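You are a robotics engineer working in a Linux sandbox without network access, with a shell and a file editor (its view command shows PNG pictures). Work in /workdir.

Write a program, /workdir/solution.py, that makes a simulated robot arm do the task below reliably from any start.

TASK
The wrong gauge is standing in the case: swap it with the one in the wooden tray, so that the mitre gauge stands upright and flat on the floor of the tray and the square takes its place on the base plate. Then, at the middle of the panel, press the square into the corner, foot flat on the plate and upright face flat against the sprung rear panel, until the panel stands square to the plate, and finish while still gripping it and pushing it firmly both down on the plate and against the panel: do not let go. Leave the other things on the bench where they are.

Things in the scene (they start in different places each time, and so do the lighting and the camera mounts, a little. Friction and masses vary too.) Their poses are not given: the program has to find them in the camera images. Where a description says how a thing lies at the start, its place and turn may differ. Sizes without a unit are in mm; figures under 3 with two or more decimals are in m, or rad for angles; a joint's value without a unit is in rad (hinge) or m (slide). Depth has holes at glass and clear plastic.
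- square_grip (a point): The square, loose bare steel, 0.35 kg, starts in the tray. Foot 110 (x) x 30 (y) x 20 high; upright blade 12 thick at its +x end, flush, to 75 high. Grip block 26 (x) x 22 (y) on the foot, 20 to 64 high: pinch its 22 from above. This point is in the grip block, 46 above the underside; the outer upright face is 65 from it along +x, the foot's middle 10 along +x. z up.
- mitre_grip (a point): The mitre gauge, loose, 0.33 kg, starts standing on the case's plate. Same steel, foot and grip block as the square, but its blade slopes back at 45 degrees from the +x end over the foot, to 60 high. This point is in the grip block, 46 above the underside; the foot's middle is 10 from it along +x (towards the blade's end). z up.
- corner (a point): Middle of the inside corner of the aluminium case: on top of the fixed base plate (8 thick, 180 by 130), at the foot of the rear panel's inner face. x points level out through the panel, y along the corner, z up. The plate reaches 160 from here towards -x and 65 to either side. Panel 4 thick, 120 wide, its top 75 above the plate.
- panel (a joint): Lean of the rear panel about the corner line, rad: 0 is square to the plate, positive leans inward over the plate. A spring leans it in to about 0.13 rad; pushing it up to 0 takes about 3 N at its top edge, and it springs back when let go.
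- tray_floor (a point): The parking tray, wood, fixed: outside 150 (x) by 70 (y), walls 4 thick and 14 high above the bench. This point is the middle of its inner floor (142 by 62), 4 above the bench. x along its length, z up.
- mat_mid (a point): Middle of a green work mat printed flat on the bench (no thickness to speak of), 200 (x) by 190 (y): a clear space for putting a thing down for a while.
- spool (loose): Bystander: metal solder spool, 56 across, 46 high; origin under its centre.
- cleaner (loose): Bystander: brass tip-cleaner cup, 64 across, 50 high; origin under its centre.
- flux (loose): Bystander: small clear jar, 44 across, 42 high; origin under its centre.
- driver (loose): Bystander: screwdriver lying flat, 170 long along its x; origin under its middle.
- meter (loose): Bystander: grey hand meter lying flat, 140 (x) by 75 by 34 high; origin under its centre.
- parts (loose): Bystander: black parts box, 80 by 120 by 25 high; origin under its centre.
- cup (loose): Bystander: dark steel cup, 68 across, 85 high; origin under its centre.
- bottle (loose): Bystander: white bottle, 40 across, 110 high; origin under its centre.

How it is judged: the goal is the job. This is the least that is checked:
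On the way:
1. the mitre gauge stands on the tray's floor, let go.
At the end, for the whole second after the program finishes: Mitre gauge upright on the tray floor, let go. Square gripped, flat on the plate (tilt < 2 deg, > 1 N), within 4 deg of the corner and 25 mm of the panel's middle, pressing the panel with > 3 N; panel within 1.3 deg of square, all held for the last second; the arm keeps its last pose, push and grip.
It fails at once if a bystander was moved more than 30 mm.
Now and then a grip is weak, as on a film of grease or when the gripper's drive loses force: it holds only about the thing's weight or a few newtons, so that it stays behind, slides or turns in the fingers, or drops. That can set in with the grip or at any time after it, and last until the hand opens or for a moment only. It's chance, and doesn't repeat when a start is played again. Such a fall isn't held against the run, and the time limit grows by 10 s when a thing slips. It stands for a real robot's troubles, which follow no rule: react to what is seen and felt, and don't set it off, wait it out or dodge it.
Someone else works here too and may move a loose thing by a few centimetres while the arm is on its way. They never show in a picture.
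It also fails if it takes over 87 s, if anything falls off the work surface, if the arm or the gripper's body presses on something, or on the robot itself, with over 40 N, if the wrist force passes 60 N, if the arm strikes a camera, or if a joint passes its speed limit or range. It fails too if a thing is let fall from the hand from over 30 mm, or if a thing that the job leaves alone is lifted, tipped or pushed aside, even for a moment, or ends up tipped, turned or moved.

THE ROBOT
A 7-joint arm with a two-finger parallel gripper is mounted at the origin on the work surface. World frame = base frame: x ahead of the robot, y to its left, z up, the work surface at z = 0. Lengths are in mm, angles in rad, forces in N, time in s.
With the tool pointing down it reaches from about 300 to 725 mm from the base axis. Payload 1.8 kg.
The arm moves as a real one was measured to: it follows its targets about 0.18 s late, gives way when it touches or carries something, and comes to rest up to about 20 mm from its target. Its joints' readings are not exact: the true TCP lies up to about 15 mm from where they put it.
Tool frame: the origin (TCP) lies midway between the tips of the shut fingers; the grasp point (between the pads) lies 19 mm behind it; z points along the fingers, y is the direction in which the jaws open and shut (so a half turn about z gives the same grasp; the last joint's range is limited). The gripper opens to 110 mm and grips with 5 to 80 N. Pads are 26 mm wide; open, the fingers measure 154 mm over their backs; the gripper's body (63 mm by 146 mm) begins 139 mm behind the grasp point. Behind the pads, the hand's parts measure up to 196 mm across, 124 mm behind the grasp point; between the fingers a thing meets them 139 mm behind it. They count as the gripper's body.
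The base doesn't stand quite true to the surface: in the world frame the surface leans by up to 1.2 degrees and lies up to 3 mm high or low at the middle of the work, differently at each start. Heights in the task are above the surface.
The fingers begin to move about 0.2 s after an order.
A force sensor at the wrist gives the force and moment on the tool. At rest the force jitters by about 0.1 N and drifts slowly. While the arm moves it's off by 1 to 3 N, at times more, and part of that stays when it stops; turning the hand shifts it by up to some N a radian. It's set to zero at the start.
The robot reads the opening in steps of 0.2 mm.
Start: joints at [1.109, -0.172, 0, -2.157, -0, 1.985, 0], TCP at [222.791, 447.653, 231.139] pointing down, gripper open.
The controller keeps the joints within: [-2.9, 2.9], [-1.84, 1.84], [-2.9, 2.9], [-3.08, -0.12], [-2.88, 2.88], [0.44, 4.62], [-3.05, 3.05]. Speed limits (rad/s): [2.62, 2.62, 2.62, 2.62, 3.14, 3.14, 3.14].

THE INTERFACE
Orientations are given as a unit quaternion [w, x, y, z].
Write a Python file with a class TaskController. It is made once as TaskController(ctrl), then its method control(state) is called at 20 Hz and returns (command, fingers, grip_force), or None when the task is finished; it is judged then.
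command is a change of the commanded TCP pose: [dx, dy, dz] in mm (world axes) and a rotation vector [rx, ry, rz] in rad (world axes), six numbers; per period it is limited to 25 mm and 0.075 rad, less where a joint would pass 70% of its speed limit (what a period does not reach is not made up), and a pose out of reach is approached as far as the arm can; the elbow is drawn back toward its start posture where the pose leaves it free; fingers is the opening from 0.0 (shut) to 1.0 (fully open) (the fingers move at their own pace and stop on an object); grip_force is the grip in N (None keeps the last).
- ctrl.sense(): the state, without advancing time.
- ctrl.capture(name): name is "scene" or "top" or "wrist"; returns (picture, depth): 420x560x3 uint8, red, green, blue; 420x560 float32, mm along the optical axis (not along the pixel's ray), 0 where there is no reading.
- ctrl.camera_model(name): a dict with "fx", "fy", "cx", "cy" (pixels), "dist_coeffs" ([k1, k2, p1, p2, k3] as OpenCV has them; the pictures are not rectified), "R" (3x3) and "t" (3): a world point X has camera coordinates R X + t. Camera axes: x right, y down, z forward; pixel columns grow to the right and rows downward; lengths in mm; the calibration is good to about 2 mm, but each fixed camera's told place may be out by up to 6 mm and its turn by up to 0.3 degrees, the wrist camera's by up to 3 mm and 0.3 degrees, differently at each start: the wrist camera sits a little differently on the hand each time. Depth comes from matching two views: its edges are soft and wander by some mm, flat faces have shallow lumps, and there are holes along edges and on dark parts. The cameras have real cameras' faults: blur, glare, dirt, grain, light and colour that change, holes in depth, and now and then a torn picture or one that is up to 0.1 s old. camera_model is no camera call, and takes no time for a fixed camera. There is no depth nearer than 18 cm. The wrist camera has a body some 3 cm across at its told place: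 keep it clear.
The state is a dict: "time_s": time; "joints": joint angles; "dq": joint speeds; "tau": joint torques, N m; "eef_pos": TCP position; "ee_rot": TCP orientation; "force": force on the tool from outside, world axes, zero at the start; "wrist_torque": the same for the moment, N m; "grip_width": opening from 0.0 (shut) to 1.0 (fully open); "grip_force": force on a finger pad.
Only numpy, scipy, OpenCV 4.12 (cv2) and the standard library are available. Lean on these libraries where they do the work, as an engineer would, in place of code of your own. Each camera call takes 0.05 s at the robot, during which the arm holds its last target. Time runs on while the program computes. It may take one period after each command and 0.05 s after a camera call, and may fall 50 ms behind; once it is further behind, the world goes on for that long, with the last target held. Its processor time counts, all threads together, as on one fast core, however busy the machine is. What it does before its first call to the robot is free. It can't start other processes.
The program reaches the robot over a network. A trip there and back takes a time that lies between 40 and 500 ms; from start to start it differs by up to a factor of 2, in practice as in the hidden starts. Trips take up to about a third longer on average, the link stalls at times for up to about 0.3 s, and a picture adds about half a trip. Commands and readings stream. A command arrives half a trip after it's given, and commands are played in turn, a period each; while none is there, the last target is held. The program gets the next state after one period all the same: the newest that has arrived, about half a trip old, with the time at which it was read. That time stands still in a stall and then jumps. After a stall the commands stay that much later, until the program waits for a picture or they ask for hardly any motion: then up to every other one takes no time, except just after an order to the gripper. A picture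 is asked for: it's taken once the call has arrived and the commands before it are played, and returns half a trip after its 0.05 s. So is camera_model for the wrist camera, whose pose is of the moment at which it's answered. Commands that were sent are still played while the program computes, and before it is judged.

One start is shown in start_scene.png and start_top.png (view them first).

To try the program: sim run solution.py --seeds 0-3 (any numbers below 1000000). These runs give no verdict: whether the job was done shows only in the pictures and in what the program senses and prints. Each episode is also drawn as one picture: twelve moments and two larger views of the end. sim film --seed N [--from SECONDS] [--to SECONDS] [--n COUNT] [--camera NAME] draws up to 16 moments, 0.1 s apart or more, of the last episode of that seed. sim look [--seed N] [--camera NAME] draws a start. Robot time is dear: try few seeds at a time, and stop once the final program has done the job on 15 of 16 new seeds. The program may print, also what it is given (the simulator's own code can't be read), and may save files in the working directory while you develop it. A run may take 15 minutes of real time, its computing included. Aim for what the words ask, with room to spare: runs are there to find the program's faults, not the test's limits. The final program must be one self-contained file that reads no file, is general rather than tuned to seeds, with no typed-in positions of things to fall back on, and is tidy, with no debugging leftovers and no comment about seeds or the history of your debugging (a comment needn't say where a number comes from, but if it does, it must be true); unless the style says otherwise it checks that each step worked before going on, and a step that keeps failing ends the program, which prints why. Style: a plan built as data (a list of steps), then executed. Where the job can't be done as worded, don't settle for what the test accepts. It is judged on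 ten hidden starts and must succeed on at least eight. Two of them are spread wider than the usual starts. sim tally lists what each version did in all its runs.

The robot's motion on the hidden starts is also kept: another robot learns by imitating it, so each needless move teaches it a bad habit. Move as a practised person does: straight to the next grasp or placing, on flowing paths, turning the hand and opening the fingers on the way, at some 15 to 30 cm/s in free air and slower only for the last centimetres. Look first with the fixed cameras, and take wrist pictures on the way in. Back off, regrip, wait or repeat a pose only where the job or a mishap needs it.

View /workdir/start_scene.png

View /workdir/start_top.png

```bash
cd /workdir; ls -la; sim --help; sim run --help; sim film --help; sim look --help; nproc; python3 -V; python3 -c "import matplotlib"
```

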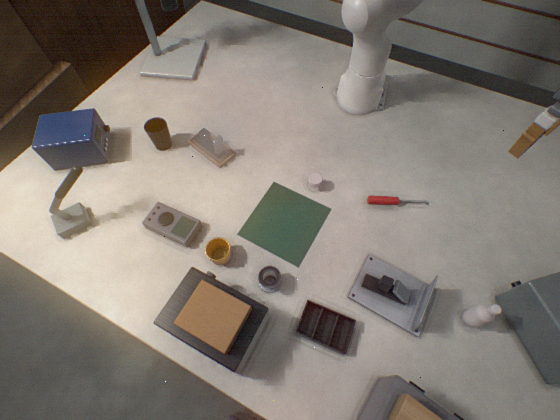

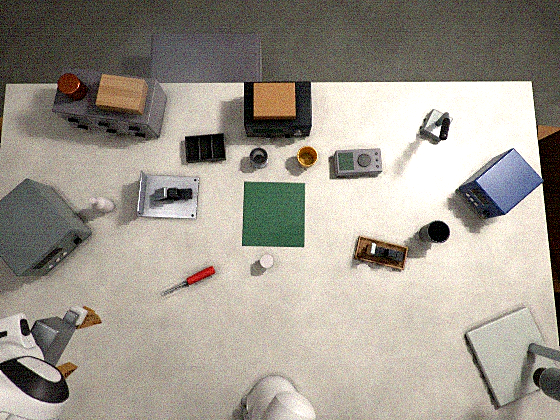

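```text
total 932
drwxr-xr-x  3 agent agent   4096 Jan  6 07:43 .
drwxr-xr-x 23 root  root    4096 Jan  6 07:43 ..
drwxr-xr-x  2 agent agent   4096 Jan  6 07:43 pics
-rw-r--r--  1 agent agent 391048 Jan  1  1970 start_scene.png
-rw-r--r--  1 agent agent 545737 Jan  1  1970 start_top.png
usage: sim [-h] {run,look,film,tally} ...

positional arguments:
  {run,look,film,tally}

options:
  -h, --help            show this help message and exit
usage: sim run [-h] [--seeds SEEDS] [--film] program

positional arguments:
  program

options:
  -h, --help     show this help message and exit
  --seeds SEEDS
  --film
usage: sim film [-h] [--seed SEED] [--from START] [--to STOP] [--n N]
                [--camera CAMERA]

options:
  -h, --help       show this help message and exit
  --seed SEED
  --from START
  --to STOP
  --n N
  --camera CAMERA
usage: sim look [-h] [--seed SEED] [--camera CAMERA]

options:
  -h, --help       show this help message and exit
  --seed SEED
  --camera CAMERA
4
Python 3.13.15
Traceback (most recent call last):
  File "<string>", line 1, in <module>
    import matplotlib
ModuleNotFoundError: No module named 'matplotlib'
```

```bash
cd /workdir; mkdir -p data; cat > probe.py <<'E'
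import numpy as np, pickle, time, os, glob
class TaskController:
    def __init__(s, ctrl):
        s.c=ctrl
    def control(s, st):
        print(st)
        d={'st':st}
        for n in ['top','scene','wrist']:
            m=s.c.camera_model(n); print(n,m, s.c.sense()['time_s'])
            d[n]=[s.c.capture(n) for _ in range(2)]; d[n+'_m']=m
            print(s.c.sense()['time_s'])
        fn='/workdir/data/p_%d.pkl'%(time.time()*1000)
        pickle.dump(d,open(fn,'wb')); print(fn)
        return None
E
time sim run probe.py --seeds 0-5 > probe.log; head -70 probe.log; grep -i -E "pkl|seed" probe.log; ls data pics
```

```text
seed 0: ran (2.12 s)
  peaks (forces smoothed over 0.04 s; joint_speed as a share of its limit): {'wrist_N': 0.03, 'joint_speed': 0.0}
  printed:
    {'time_s': 0.0, 'joints': array([ 1.10899208e+00, -1.69437164e-01,  1.52138092e-05, -2.15747856e+00,
           -6.94860337e-08,  1.98526164e+00,  1.49348690e-05]), 'dq': array([-6.40237102e-04, -5.65774752e-04, -1.02663936e-03, -5.40293887e-04,
            2.00419323e-04,  1.16537576e-03, -3.81198451e-05]), 'tau': array([-1.71903275e-01, -2.78104528e+01, -3.43699030e-01,  2.53359010e+01,
            7.48451202e-01,  2.66927099e+00,  1.92458998e-02]), 'eef_pos': array([222.57620225, 447.22761616, 229.65208814]), 'ee_rot': array([ 7.32927226e-04,  8.50165047e-01,  5.26514446e-01, -1.18092459e-03]), 'force': array([0., 0., 0.]), 'wrist_torque': array([-0.00312758, -0.00202303, -0.00470438]), 'grip_force': 0.0, 'grip_width': 1.0}
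    top {'fx': 403.77166666666665, 'fy': 403.77166666666665, 'cx': 279.5, 'cy': 209.5, 'dist_coeffs': array([-0.,  0.,  0.,  0.,  0.]), 'R': array([[-0.00732326, -0.99992944, -0.00935288],
           [-0.98929274,  0.00860808, -0.14569072],
           [ 0.14576095,  0.00818581, -0.98928597]]), 't': array([ -12.16073517,  552.84978564, 1167.68897603])} 0.0
    0.2167
    scene {'fx': 321.71999999999997, 'fy': 321.71999999999997, 'cx': 279.5, 'cy': 209.5, 'dist_coeffs': array([0., 0., 0., 0., 0.]), 'R': array([[-0.4570441 ,  0.88927956,  0.01710424],
           [ 0.77803909,  0.4090429 , -0.47680087],
           [-0.43100564, -0.20461126, -0.87884491]]), 't': array([ 244.93229942, -387.76395788, 1140.80864223])} 0.2167
    0.475
    wrist {'fx': 367.5233333333333, 'fy': 366.36833333333334, 'cx': 279.5, 'cy': 209.5, 'dist_coeffs': array([-0.05921,  0.055  ,  0.     ,  0.     ,  0.     ]), 'R': array([[ 0.8956015 , -0.44485588, -0.00109472],
           [-0.43138862, -0.86908437,  0.24206653],
           [-0.10863612, -0.2163229 , -0.97025903]]), 't': array([-24.88433594, 453.52503351, 576.99068041])} 0.525
    0.8
    /workdir/data/p_1799221477089.pkl
seed 1: ran (2.28 s)
  peaks (forces smoothed over 0.04 s; joint_speed as a share of its limit): {'wrist_N': 0.05, 'joint_speed': 0.0}
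  printed:
    {'time_s': 0.0, 'joints': array([ 1.10900166e+00, -1.69434521e-01, -7.54366235e-06, -2.15748462e+00,
            2.68575375e-06,  1.98528878e+00, -4.01312249e-06]), 'dq': array([-6.78921732e-04,  1.53358591e-04,  9.50034036e-04,  6.64824304e-04,
            5.77659625e-04,  9.18175215e-04,  6.86592145e-05]), 'tau': array([-4.28549918e-01, -2.72427597e+01, -6.33719064e-01,  2.54883698e+01,
            7.66204388e-01,  2.73749486e+00,  1.79353300e-02]), 'eef_pos': array([222.58383095, 447.23118038, 229.6502739 ]), 'ee_rot': array([ 7.25351161e-04,  8.50163744e-01,  5.26516574e-01, -1.17477116e-03]), 'force': array([0., 0., 0.]), 'wrist_torque': array([ 0.00464233, -0.01062143,  0.00314246]), 'grip_force': 0.0, 'grip_width': 1.0}
    top {'fx': 403.77166666666665, 'fy': 403.77166666666665, 'cx': 279.5, 'cy': 209.5, 'dist_coeffs': array([-0.,  0.,  0.,  0.,  0.]), 'R': array([[-2.00107556e-02, -9.99796547e-01, -2.53673733e-03],
           [-9.90210112e-01,  2.01693302e-02, -1.38119991e-01],
           [ 1.38143054e-01, -2.51982420e-04, -9.90412254e-01]]), 't': array([  10.00973775,  549.39851186, 1192.35163606])} 0.0
    0.275
    scene {'fx': 321.71999999999997, 'fy': 321.71999999999997, 'cx': 279.5, 'cy': 209.5, 'dist_coeffs': array([0., 0., 0., 0., 0.]), 'R': array([[-0.38995333,  0.92076874,  0.01101527],
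           [ 0.79525747,  0.34278061, -0.500067  ],
           [-0.46422188, -0.18624282, -0.86591666]]), 't': array([ 200.74908099, -405.74939102, 1119.24951181])} 0.275
    0.5667
    wrist {'fx': 367.5233333333333, 'fy': 366.36833333333334, 'cx': 279.5, 'cy': 209.5, 'dist_coeffs': array([-0.05921,  0.055  ,  0.     ,  0.     ,  0.     ]), 'R': array([[ 0.89559744, -0.44486405, -0.00109627],
           [-0.43139743, -0.86908302,  0.24205572],
           [-0.10863464, -0.21631156, -0.97026173]]), 't': array([-24.88167407, 453.53060089, 576.99102618])} 0.6417
    0.95
    /workdir/data/p_1799221477201.pkl
seed 2: ran (2.33 s)
  peaks (forces smoothed over 0.04 s; joint_speed as a share of its limit): {'wrist_N': 0.04, 'joint_speed': 0.0}
  printed:
    {'time_s': 0.0, 'joints': array([ 1.10901454e+00, -1.69427679e-01,  7.95448372e-06, -2.15748060e+00,
           -7.77018095e-06,  1.98529373e+00,  2.36585952e-06]), 'dq': array([ 5.93239468e-04,  6.10830155e-07,  2.56632608e-04, -9.75275802e-04,
            1.65732072e-04,  8.64730672e-06,  2.25634542e-04]), 'tau': array([-1.08000319e-01, -2.79299780e+01, -2.99128715e-01,  2.53072599e+01,
            7.59138692e-01,  2.65814764e+00, -1.34470430e-02]), 'eef_pos': array([222.5753558 , 447.23845807, 229.6491804 ]), 'ee_rot': array([ 7.29989369e-04,  8.50156902e-01,  5.26527624e-01, -1.17065052e-03]), 'force': array([0., 0., 0.]), 'wrist_torque': array([ 0.00116915,  0.00609955, -0.00332204]), 'grip_force': 0.0, 'grip_width': 1.0}
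    top {'fx': 403.77166666666665, 'fy': 403.77166666666665, 'cx': 279.5, 'cy': 209.5, 'dist_coeffs': array([-0.,  0.,  0.,  0.,  0.]), 'R': array([[ 0.01440602, -0.99981894,  0.01243187],
           [-0.98799651, -0.01614593, -0.15363009],
           [ 0.153803  , -0.01006944, -0.98805022]]), 't': array([ -23.57386627,  554.59319469, 1187.04241648])} 0.0
    0.375
    scene {'fx': 321.71999999999997, 'fy': 321.71999999999997, 'cx': 279.5, 'cy': 209.5, 'dist_coeffs': array([0., 0., 0., 0., 0.]), 'R': array([[-4.62847242e-01,  8.86437824e-01,  6.43632009e-04],
           [ 7.73571212e-01,  4.04269077e-01, -4.88010341e-01],
           [-4.32851026e-01, -2.25376345e-01, -8.72837609e-01]]), 't': array([ 267.90643673, -395.53533122, 1135.66480823])} 0.375
    0.65
    wrist {'fx': 367.5233333333333, 'fy': 366.36833333333334, 'cx': 279.5, 'cy': 209.5, 'dist_coeffs': array([-0.05921,  0.055  ,  0.     ,  0.     ,  0.     ]), 'R': array([[ 0.89560139, -0.44485611, -0.00109465],
           [-0.43138856, -0.86908367,  0.24206919],
           [-0.10863729, -0.21632528, -0.97025837]]), 't': array([-24.87804037, 453.52353293, 576.98936891])} 0.725
    1.0
    /workdir/data/p_1799221477123.pkl
seed 3: ran (2.15 s)
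  peaks (forces smoothed over 0.04 s; joint_speed as a share of its limit): {'wrist_N': 0.05, 'joint_speed': 0.0}
  printed:
    {'time_s': 0.0, 'joints': array([ 1.10900668e+00, -1.69428034e-01, -4.79107644e-05, -2.15747944e+00,
            1.55564112e-05,  1.98527843e+00,  5.52336226e-06]), 'dq': array([-4.59787515e-05,  4.57444783e-04, -7.78002227e-04, -4.59944000e-04,
           -1.12366892e-04, -7.04853751e-04, -1.95298188e-04]), 'tau': array([ 4.22732102e-01, -2.79148053e+01,  2.99562927e-01,  2.52778010e+01,
            7.89472211e-01,  2.67410905e+00,  2.41021174e-02]), 'eef_pos': array([222.59456997, 447.22353538, 229.64857287]), 'ee_rot': array([ 7.20508332e-04,  8.50176768e-01,  5.26495528e-01, -1.18462921e-03]), 'force': array([0., 0., 0.]), 'wrist_torque': array([-0.00308967, -0.0042952 , -0.00656811]), 'grip_force': 0.0, 'grip_width': 1.0}
    top {'fx': 403.77166666666665, 'fy': 403.77166666666665, 'cx': 279.5, 'cy': 209.5, 'dist_coeffs': array([-0.,  0.,  0.,  0.,  0.]), 'R': array([[ 0.0234496 , -0.99965135, -0.01213671],
           [-0.98976016, -0.02150435, -0.14111124],
           [ 0.14080105,  0.01532143, -0.98991935]]), 't': array([  -2.402029  ,  531.36931408, 1191.62113213])} 0.0
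seed 0: ran (2.12 s)
    /workdir/data/p_1799221477089.pkl
seed 1: ran (2.28 s)
    /workdir/data/p_1799221477201.pkl
seed 2: ran (2.33 s)
    /workdir/data/p_1799221477123.pkl
seed 3: ran (2.15 s)
    /workdir/data/p_1799221476939.pkl
seed 4: ran (2.12 s)
    /workdir/data/p_1799221480349.pkl
seed 5: ran (2.43 s)
    /workdir/data/p_1799221480484.pkl
data:
p_1799221476939.pkl
p_1799221477089.pkl
p_1799221477123.pkl
p_1799221477201.pkl
p_1799221480349.pkl
p_1799221480484.pkl

pics:

real	0m7.763s
user	0m0.019s
sys	0m0.004s
```

```bash
cd /workdir; i=0; for f in $(grep pkl probe.log); do mv $f data/s$i.pkl; i=$((i+1)); done
cat > v1.py <<'E'
import pickle,numpy as np,cv2
def cloud(d,m):
    v,u=np.mgrid[:420,:560]
    P=np.stack([(u-m['cx'])/m['fx']*d,(v-m['cy'])/m['fy']*d,d],-1)
    return (P-m['t'])@m['R']
rows=[];rows2=[]
for i in range(6):
    D=pickle.load(open(f'data/s{i}.pkl','rb'))
    r=[]
    for n in ['top','scene']:
        im,d=D[n][0]; W=cloud(d,D[n+'_m'])
        h=cv2.applyColorMap(np.clip((W[...,2]+20)*255/120,0,255).astype(np.uint8),cv2.COLORMAP_TURBO); h[d==0]=0
        r+= [im[...,::-1],h]
    rows.append(np.hstack(r))
cv2.imwrite('a.png',np.vstack(rows[:3]));cv2.imwrite('b.png',np.vstack(rows[3:]))
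im,d=D['wrist'][0]
cv2.imwrite('c.png',np.hstack([im[...,::-1],cv2.applyColorMap(np.clip(d/2,0,255).astype(np.uint8),cv2.COLORMAP_TURBO)]))
from scipy.spatial.transform import Rotation as Ro
q=D['st']['ee_rot'];R=Ro.from_quat(np.r_[q[1:],q[0]]).as_matrix();m=D['wrist_m']
print(R, R.T@(-m['R'].T@m['t']-D['st']['eef_pos']), R.T@m['R'].T)
E
python3 v1.py
```

View /workdir/a.png

View /workdir/b.png

View /workdir/c.png

```text
[[ 4.45533241e-01  8.95264527e-01 -1.24829234e-03]
 [ 8.95261048e-01 -4.45534989e-01 -2.49588349e-03]
 [-2.79063387e-03 -5.54844814e-06 -9.99996106e-01]] [  79.56327075   24.92522821 -220.59605368] [[ 7.61087036e-04 -9.70930137e-01 -2.39361838e-01]
 [ 9.99999120e-01  9.99142279e-04 -8.73200950e-04]
 [ 1.08697365e-03 -2.39360962e-01  9.70930043e-01]]
```

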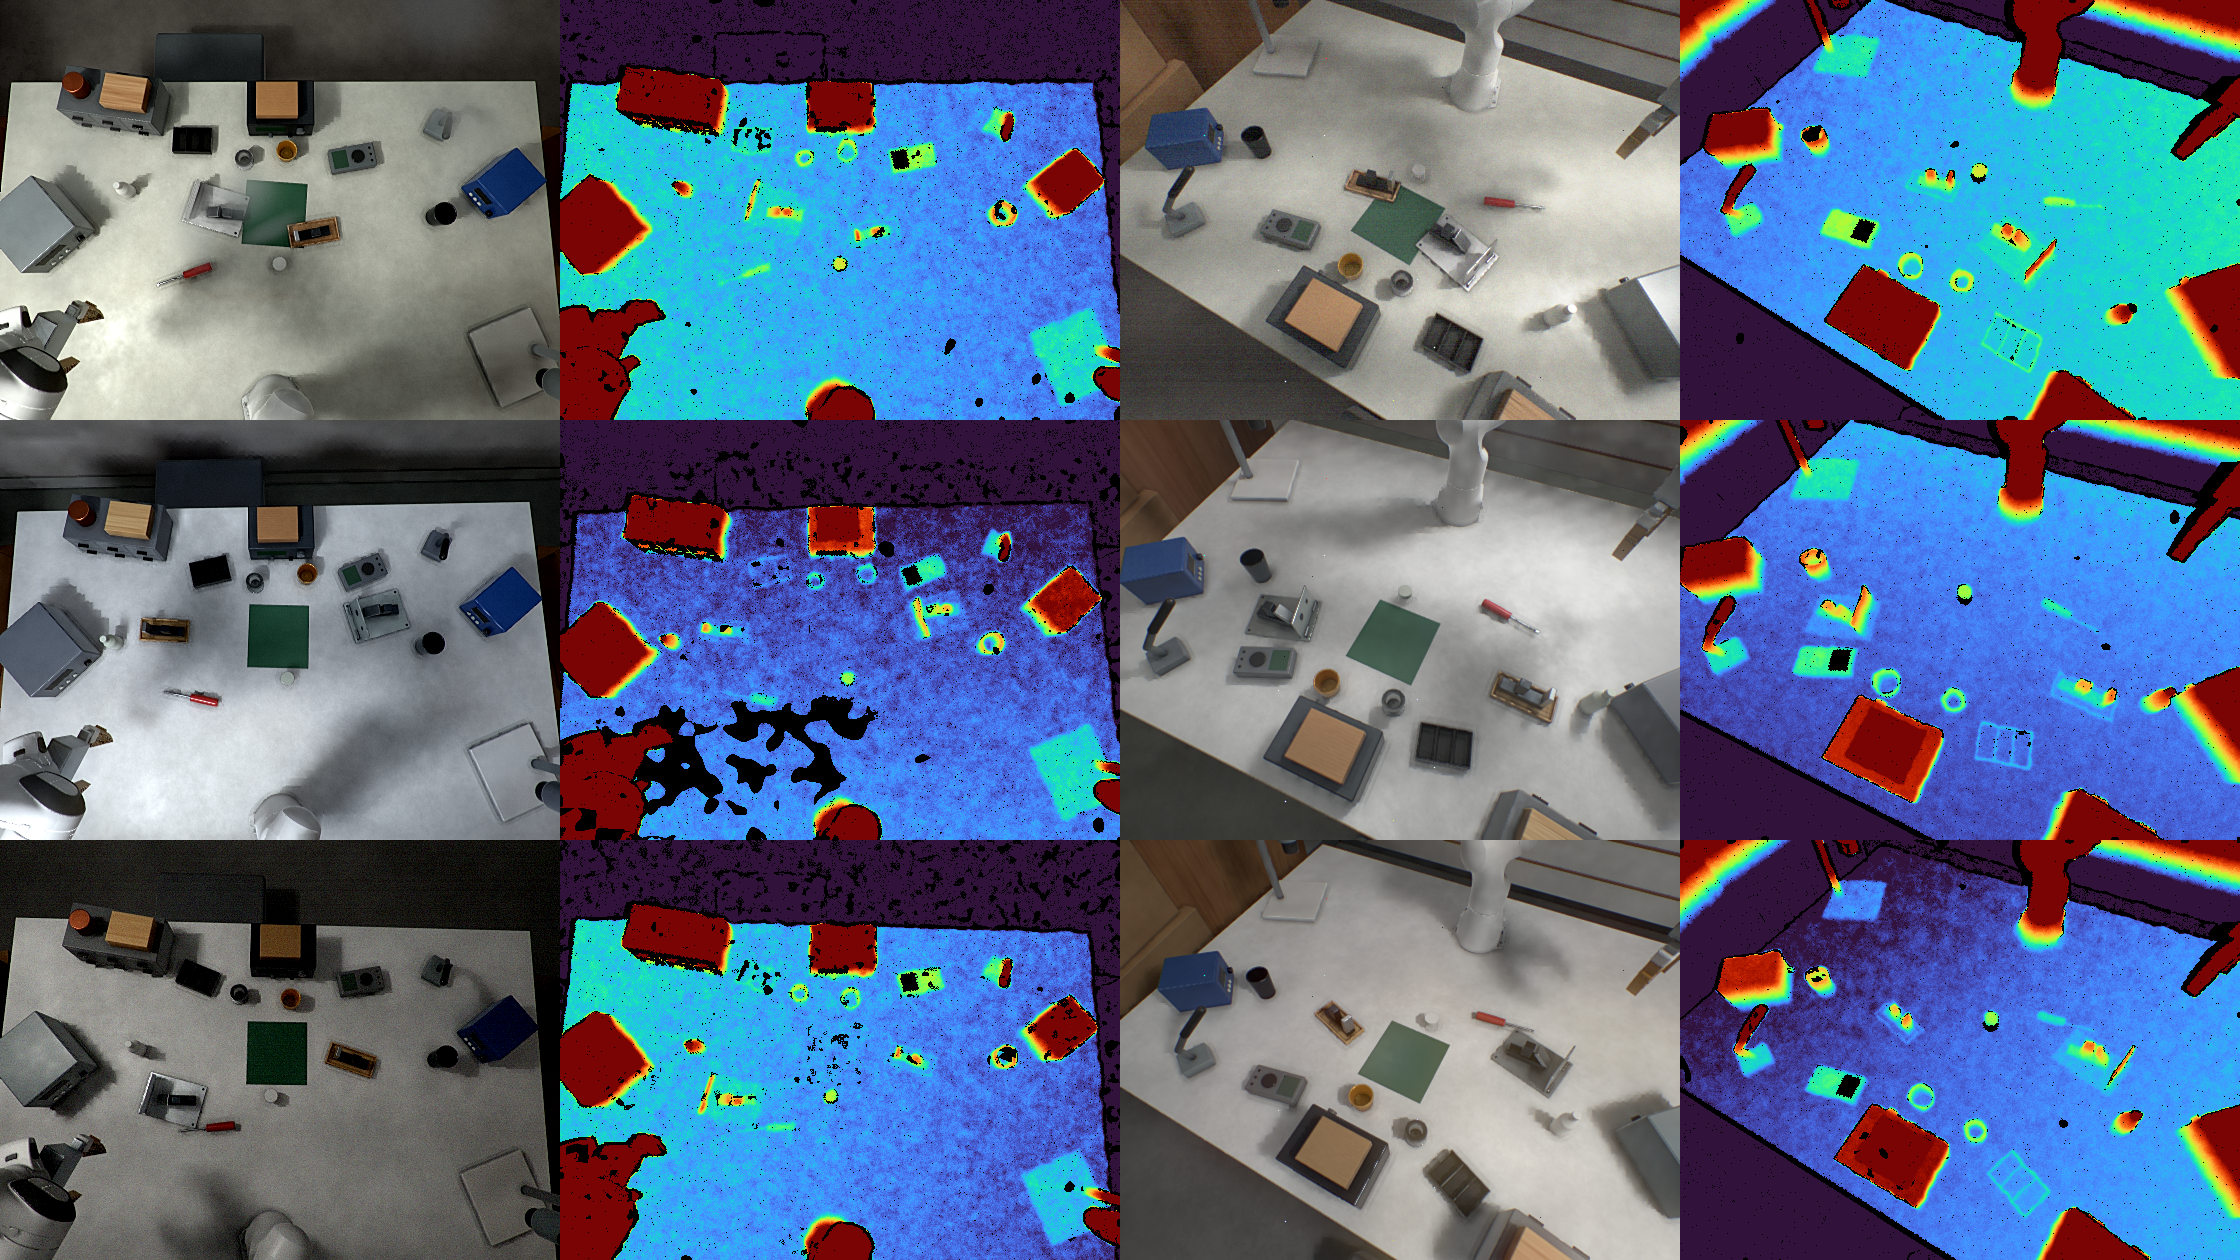

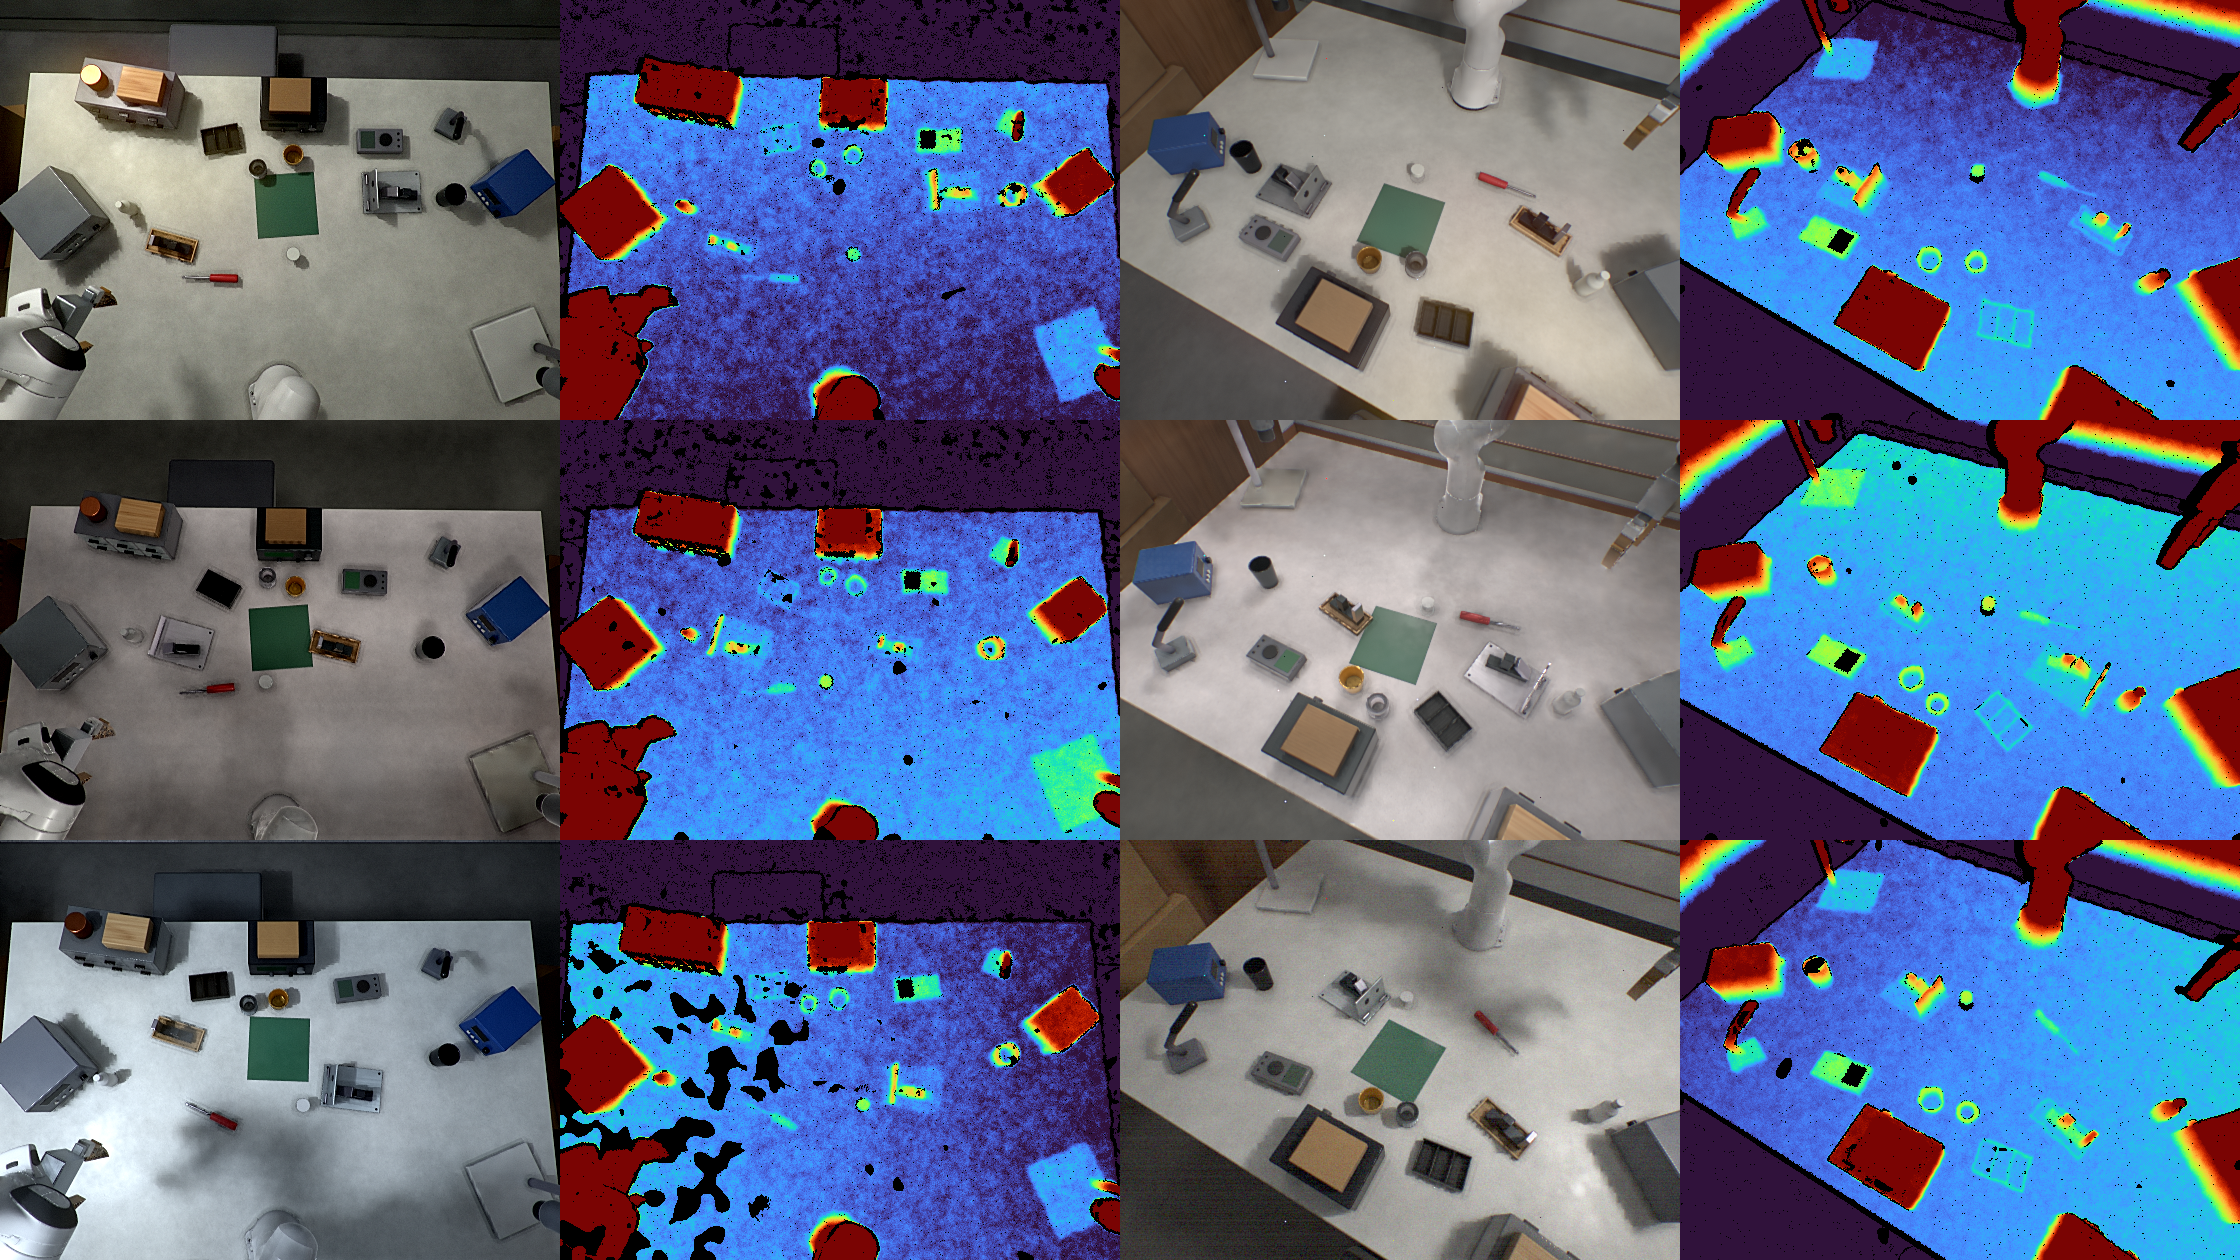

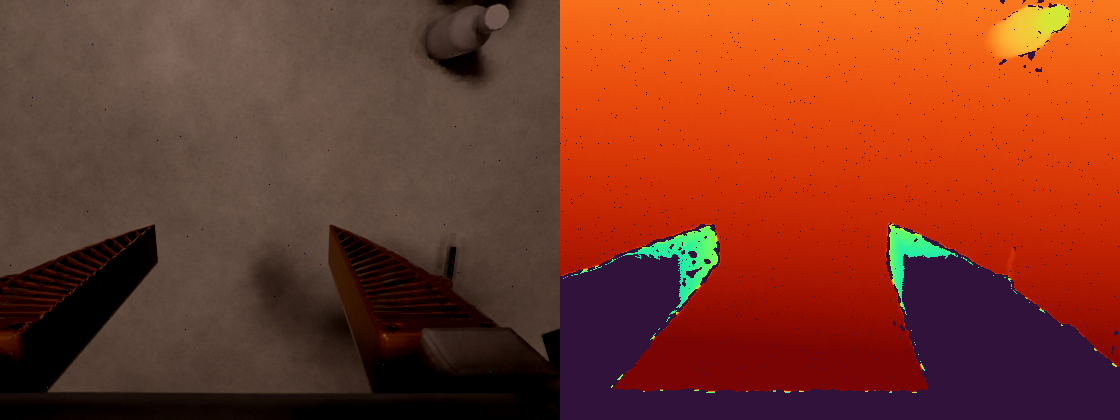

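```bash
cd /workdir; sim run probe.py --seeds 6-19 > probe.log; i=6; for f in $(grep pkl probe.log); do mv $f data/s$i.pkl; i=$((i+1)); done; grep seed probe.log | head -20
cat > v2.py <<'E'
import pickle,numpy as np,cv2,sys
def cloud(d,m):
    v,u=np.mgrid[:420,:560]
    P=np.stack([(u-m['cx'])/m['fx']*d,(v-m['cy'])/m['fy']*d,d],-1)
    return (P-m['t'])@m['R']
def plane(W,ok):
    P=W[ok&(np.abs(W[...,2])<35)&(W[...,0]>200)&(W[...,0]<800)&(np.abs(W[...,1])<550)][::5]
    A=np.c_[P[:,:2]-[500,0],np.ones(len(P))];k=np.ones(len(P),bool)
    for t in (12,7,5,4,4):
        c=np.linalg.lstsq(A[k],P[k,2],rcond=None)[0];r=P[:,2]-A@c;k=np.abs(r)<t
    return c,r[k].std()
T=[]
for i in range(20):
    D=pickle.load(open(f'data/s{i}.pkl','rb'))
    r=[]
    for n in ['top','scene']:
        im,d=D[n][0]; W=cloud(d,D[n+'_m']);c,s=plane(W,d>0);print(i,n,np.degrees(c[:2]).round(2),c[2].round(1),s.round(2),end='  ')
        h=W[...,2]-((W[...,0]-500)*c[0]+W[...,1]*c[1]+c[2])
        a=((800-W[...,0])/3.5).astype(int);b=((560-W[...,1])/3.5).astype(int);ok=(d>0)&(a>=0)&(a<160)&(b>=0)&(b<320)
        H=np.full((160,320),-99.);np.maximum.at(H,(a[ok],b[ok]),h[ok])
        v=cv2.applyColorMap(np.clip((H+10)*255/100,0,255).astype(np.uint8),cv2.COLORMAP_TURBO);v[H<-90]=0
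        r.append(cv2.resize(v,None,fx=2,fy=2,interpolation=0))
    r.append(cv2.resize(D['top'][0][0][125:310,95:465,::-1],(640,320)))
    print()
    T.append(np.hstack(r))
cv2.imwrite('a.png',np.vstack(T[6:10]))
cv2.imwrite('b.png',np.vstack([np.hstack([t[:,1280:] for t in T[k:k+3]]) for k in (8,11,14,17)]))
E
python3 v2.py
```

View /workdir/a.png

View /workdir/b.png

```text
seed 6: ran (2.21 s)
seed 7: ran (2.26 s)
seed 8: ran (2.25 s)
seed 9: ran (2.22 s)
seed 10: ran (2.28 s)
seed 11: ran (2.13 s)
seed 12: ran (2.02 s)
seed 13: ran (2.02 s)
seed 14: ran (2.04 s)
seed 15: ran (2.09 s)
seed 16: ran (2.04 s)
seed 17: ran (2.09 s)
seed 18: ran (2.06 s)
seed 19: ran (2.24 s)
0 top [-0.01  0.72] 6.6 2.12  0 scene [-0.23  0.85] 9.1 1.8  
1 top [-0.95  0.19] -7.1 2.14  1 scene [-0.87  0.12] -3.3 1.78  
2 top [0.39 0.85] 3.8 2.13  2 scene [0.22 1.1 ] -5.2 1.8  
3 top [1.17 0.07] -6.9 2.12  3 scene [1.24 0.24] -3.1 1.82  
4 top [-0.79 -0.22] -2.7 2.17  4 scene [-0.82 -0.13] 5.0 1.81  
5 top [0.06 1.  ] -3.7 2.11  5 scene [-0.17  0.88] 1.0 1.78  
6 top [-0.73 -0.01] 2.5 2.13  6 scene [-0.73  0.21] 5.9 1.81  
7 top [0.74 0.9 ] -0.1 2.11  7 scene [0.36 0.99] 2.5 1.76  
8 top [-0.38 -0.05] 0.7 2.11  8 scene [-0.23 -0.32] -0.1 1.78  
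9 top [-0.71 -0.44] -1.8 2.14  9 scene [-0.65 -0.18] 0.6 1.77  
10 top [-0.8   0.64] 3.4 2.12  10 scene [-0.63  0.51] 1.0 1.79  
11 top [ 0.33 -0.41] -3.6 2.17  11 scene [ 0.33 -0.45] -6.5 1.81  
12 top [ 0.9  -0.36] -4.2 2.11  12 scene [ 0.97 -0.71] -1.1 1.8  
13 top [-0.42  0.34] 5.6 2.13  13 scene [-0.48  0.25] 0.7 1.8  
14 top [ 0.53 -0.49] -0.3 2.13  14 scene [ 0.58 -0.17] -2.7 1.78  
15 top [0.05 0.99] -0.1 2.13  15 scene [0.26 1.09] -6.3 1.8  
16 top [-0.12 -0.69] -0.3 2.14  16 scene [-0.19 -0.29] -4.9 1.8  
17 top [0.17 1.02] -4.9 2.13  17 scene [0.39 0.91] 0.7 1.8  
18 top [1.03 0.32] -4.3 2.15  18 scene [1.13 0.31] -2.3 1.8  
19 top [0.65 0.69] -8.5 2.12  19 scene [0.5  0.59] 3.4 1.79
```

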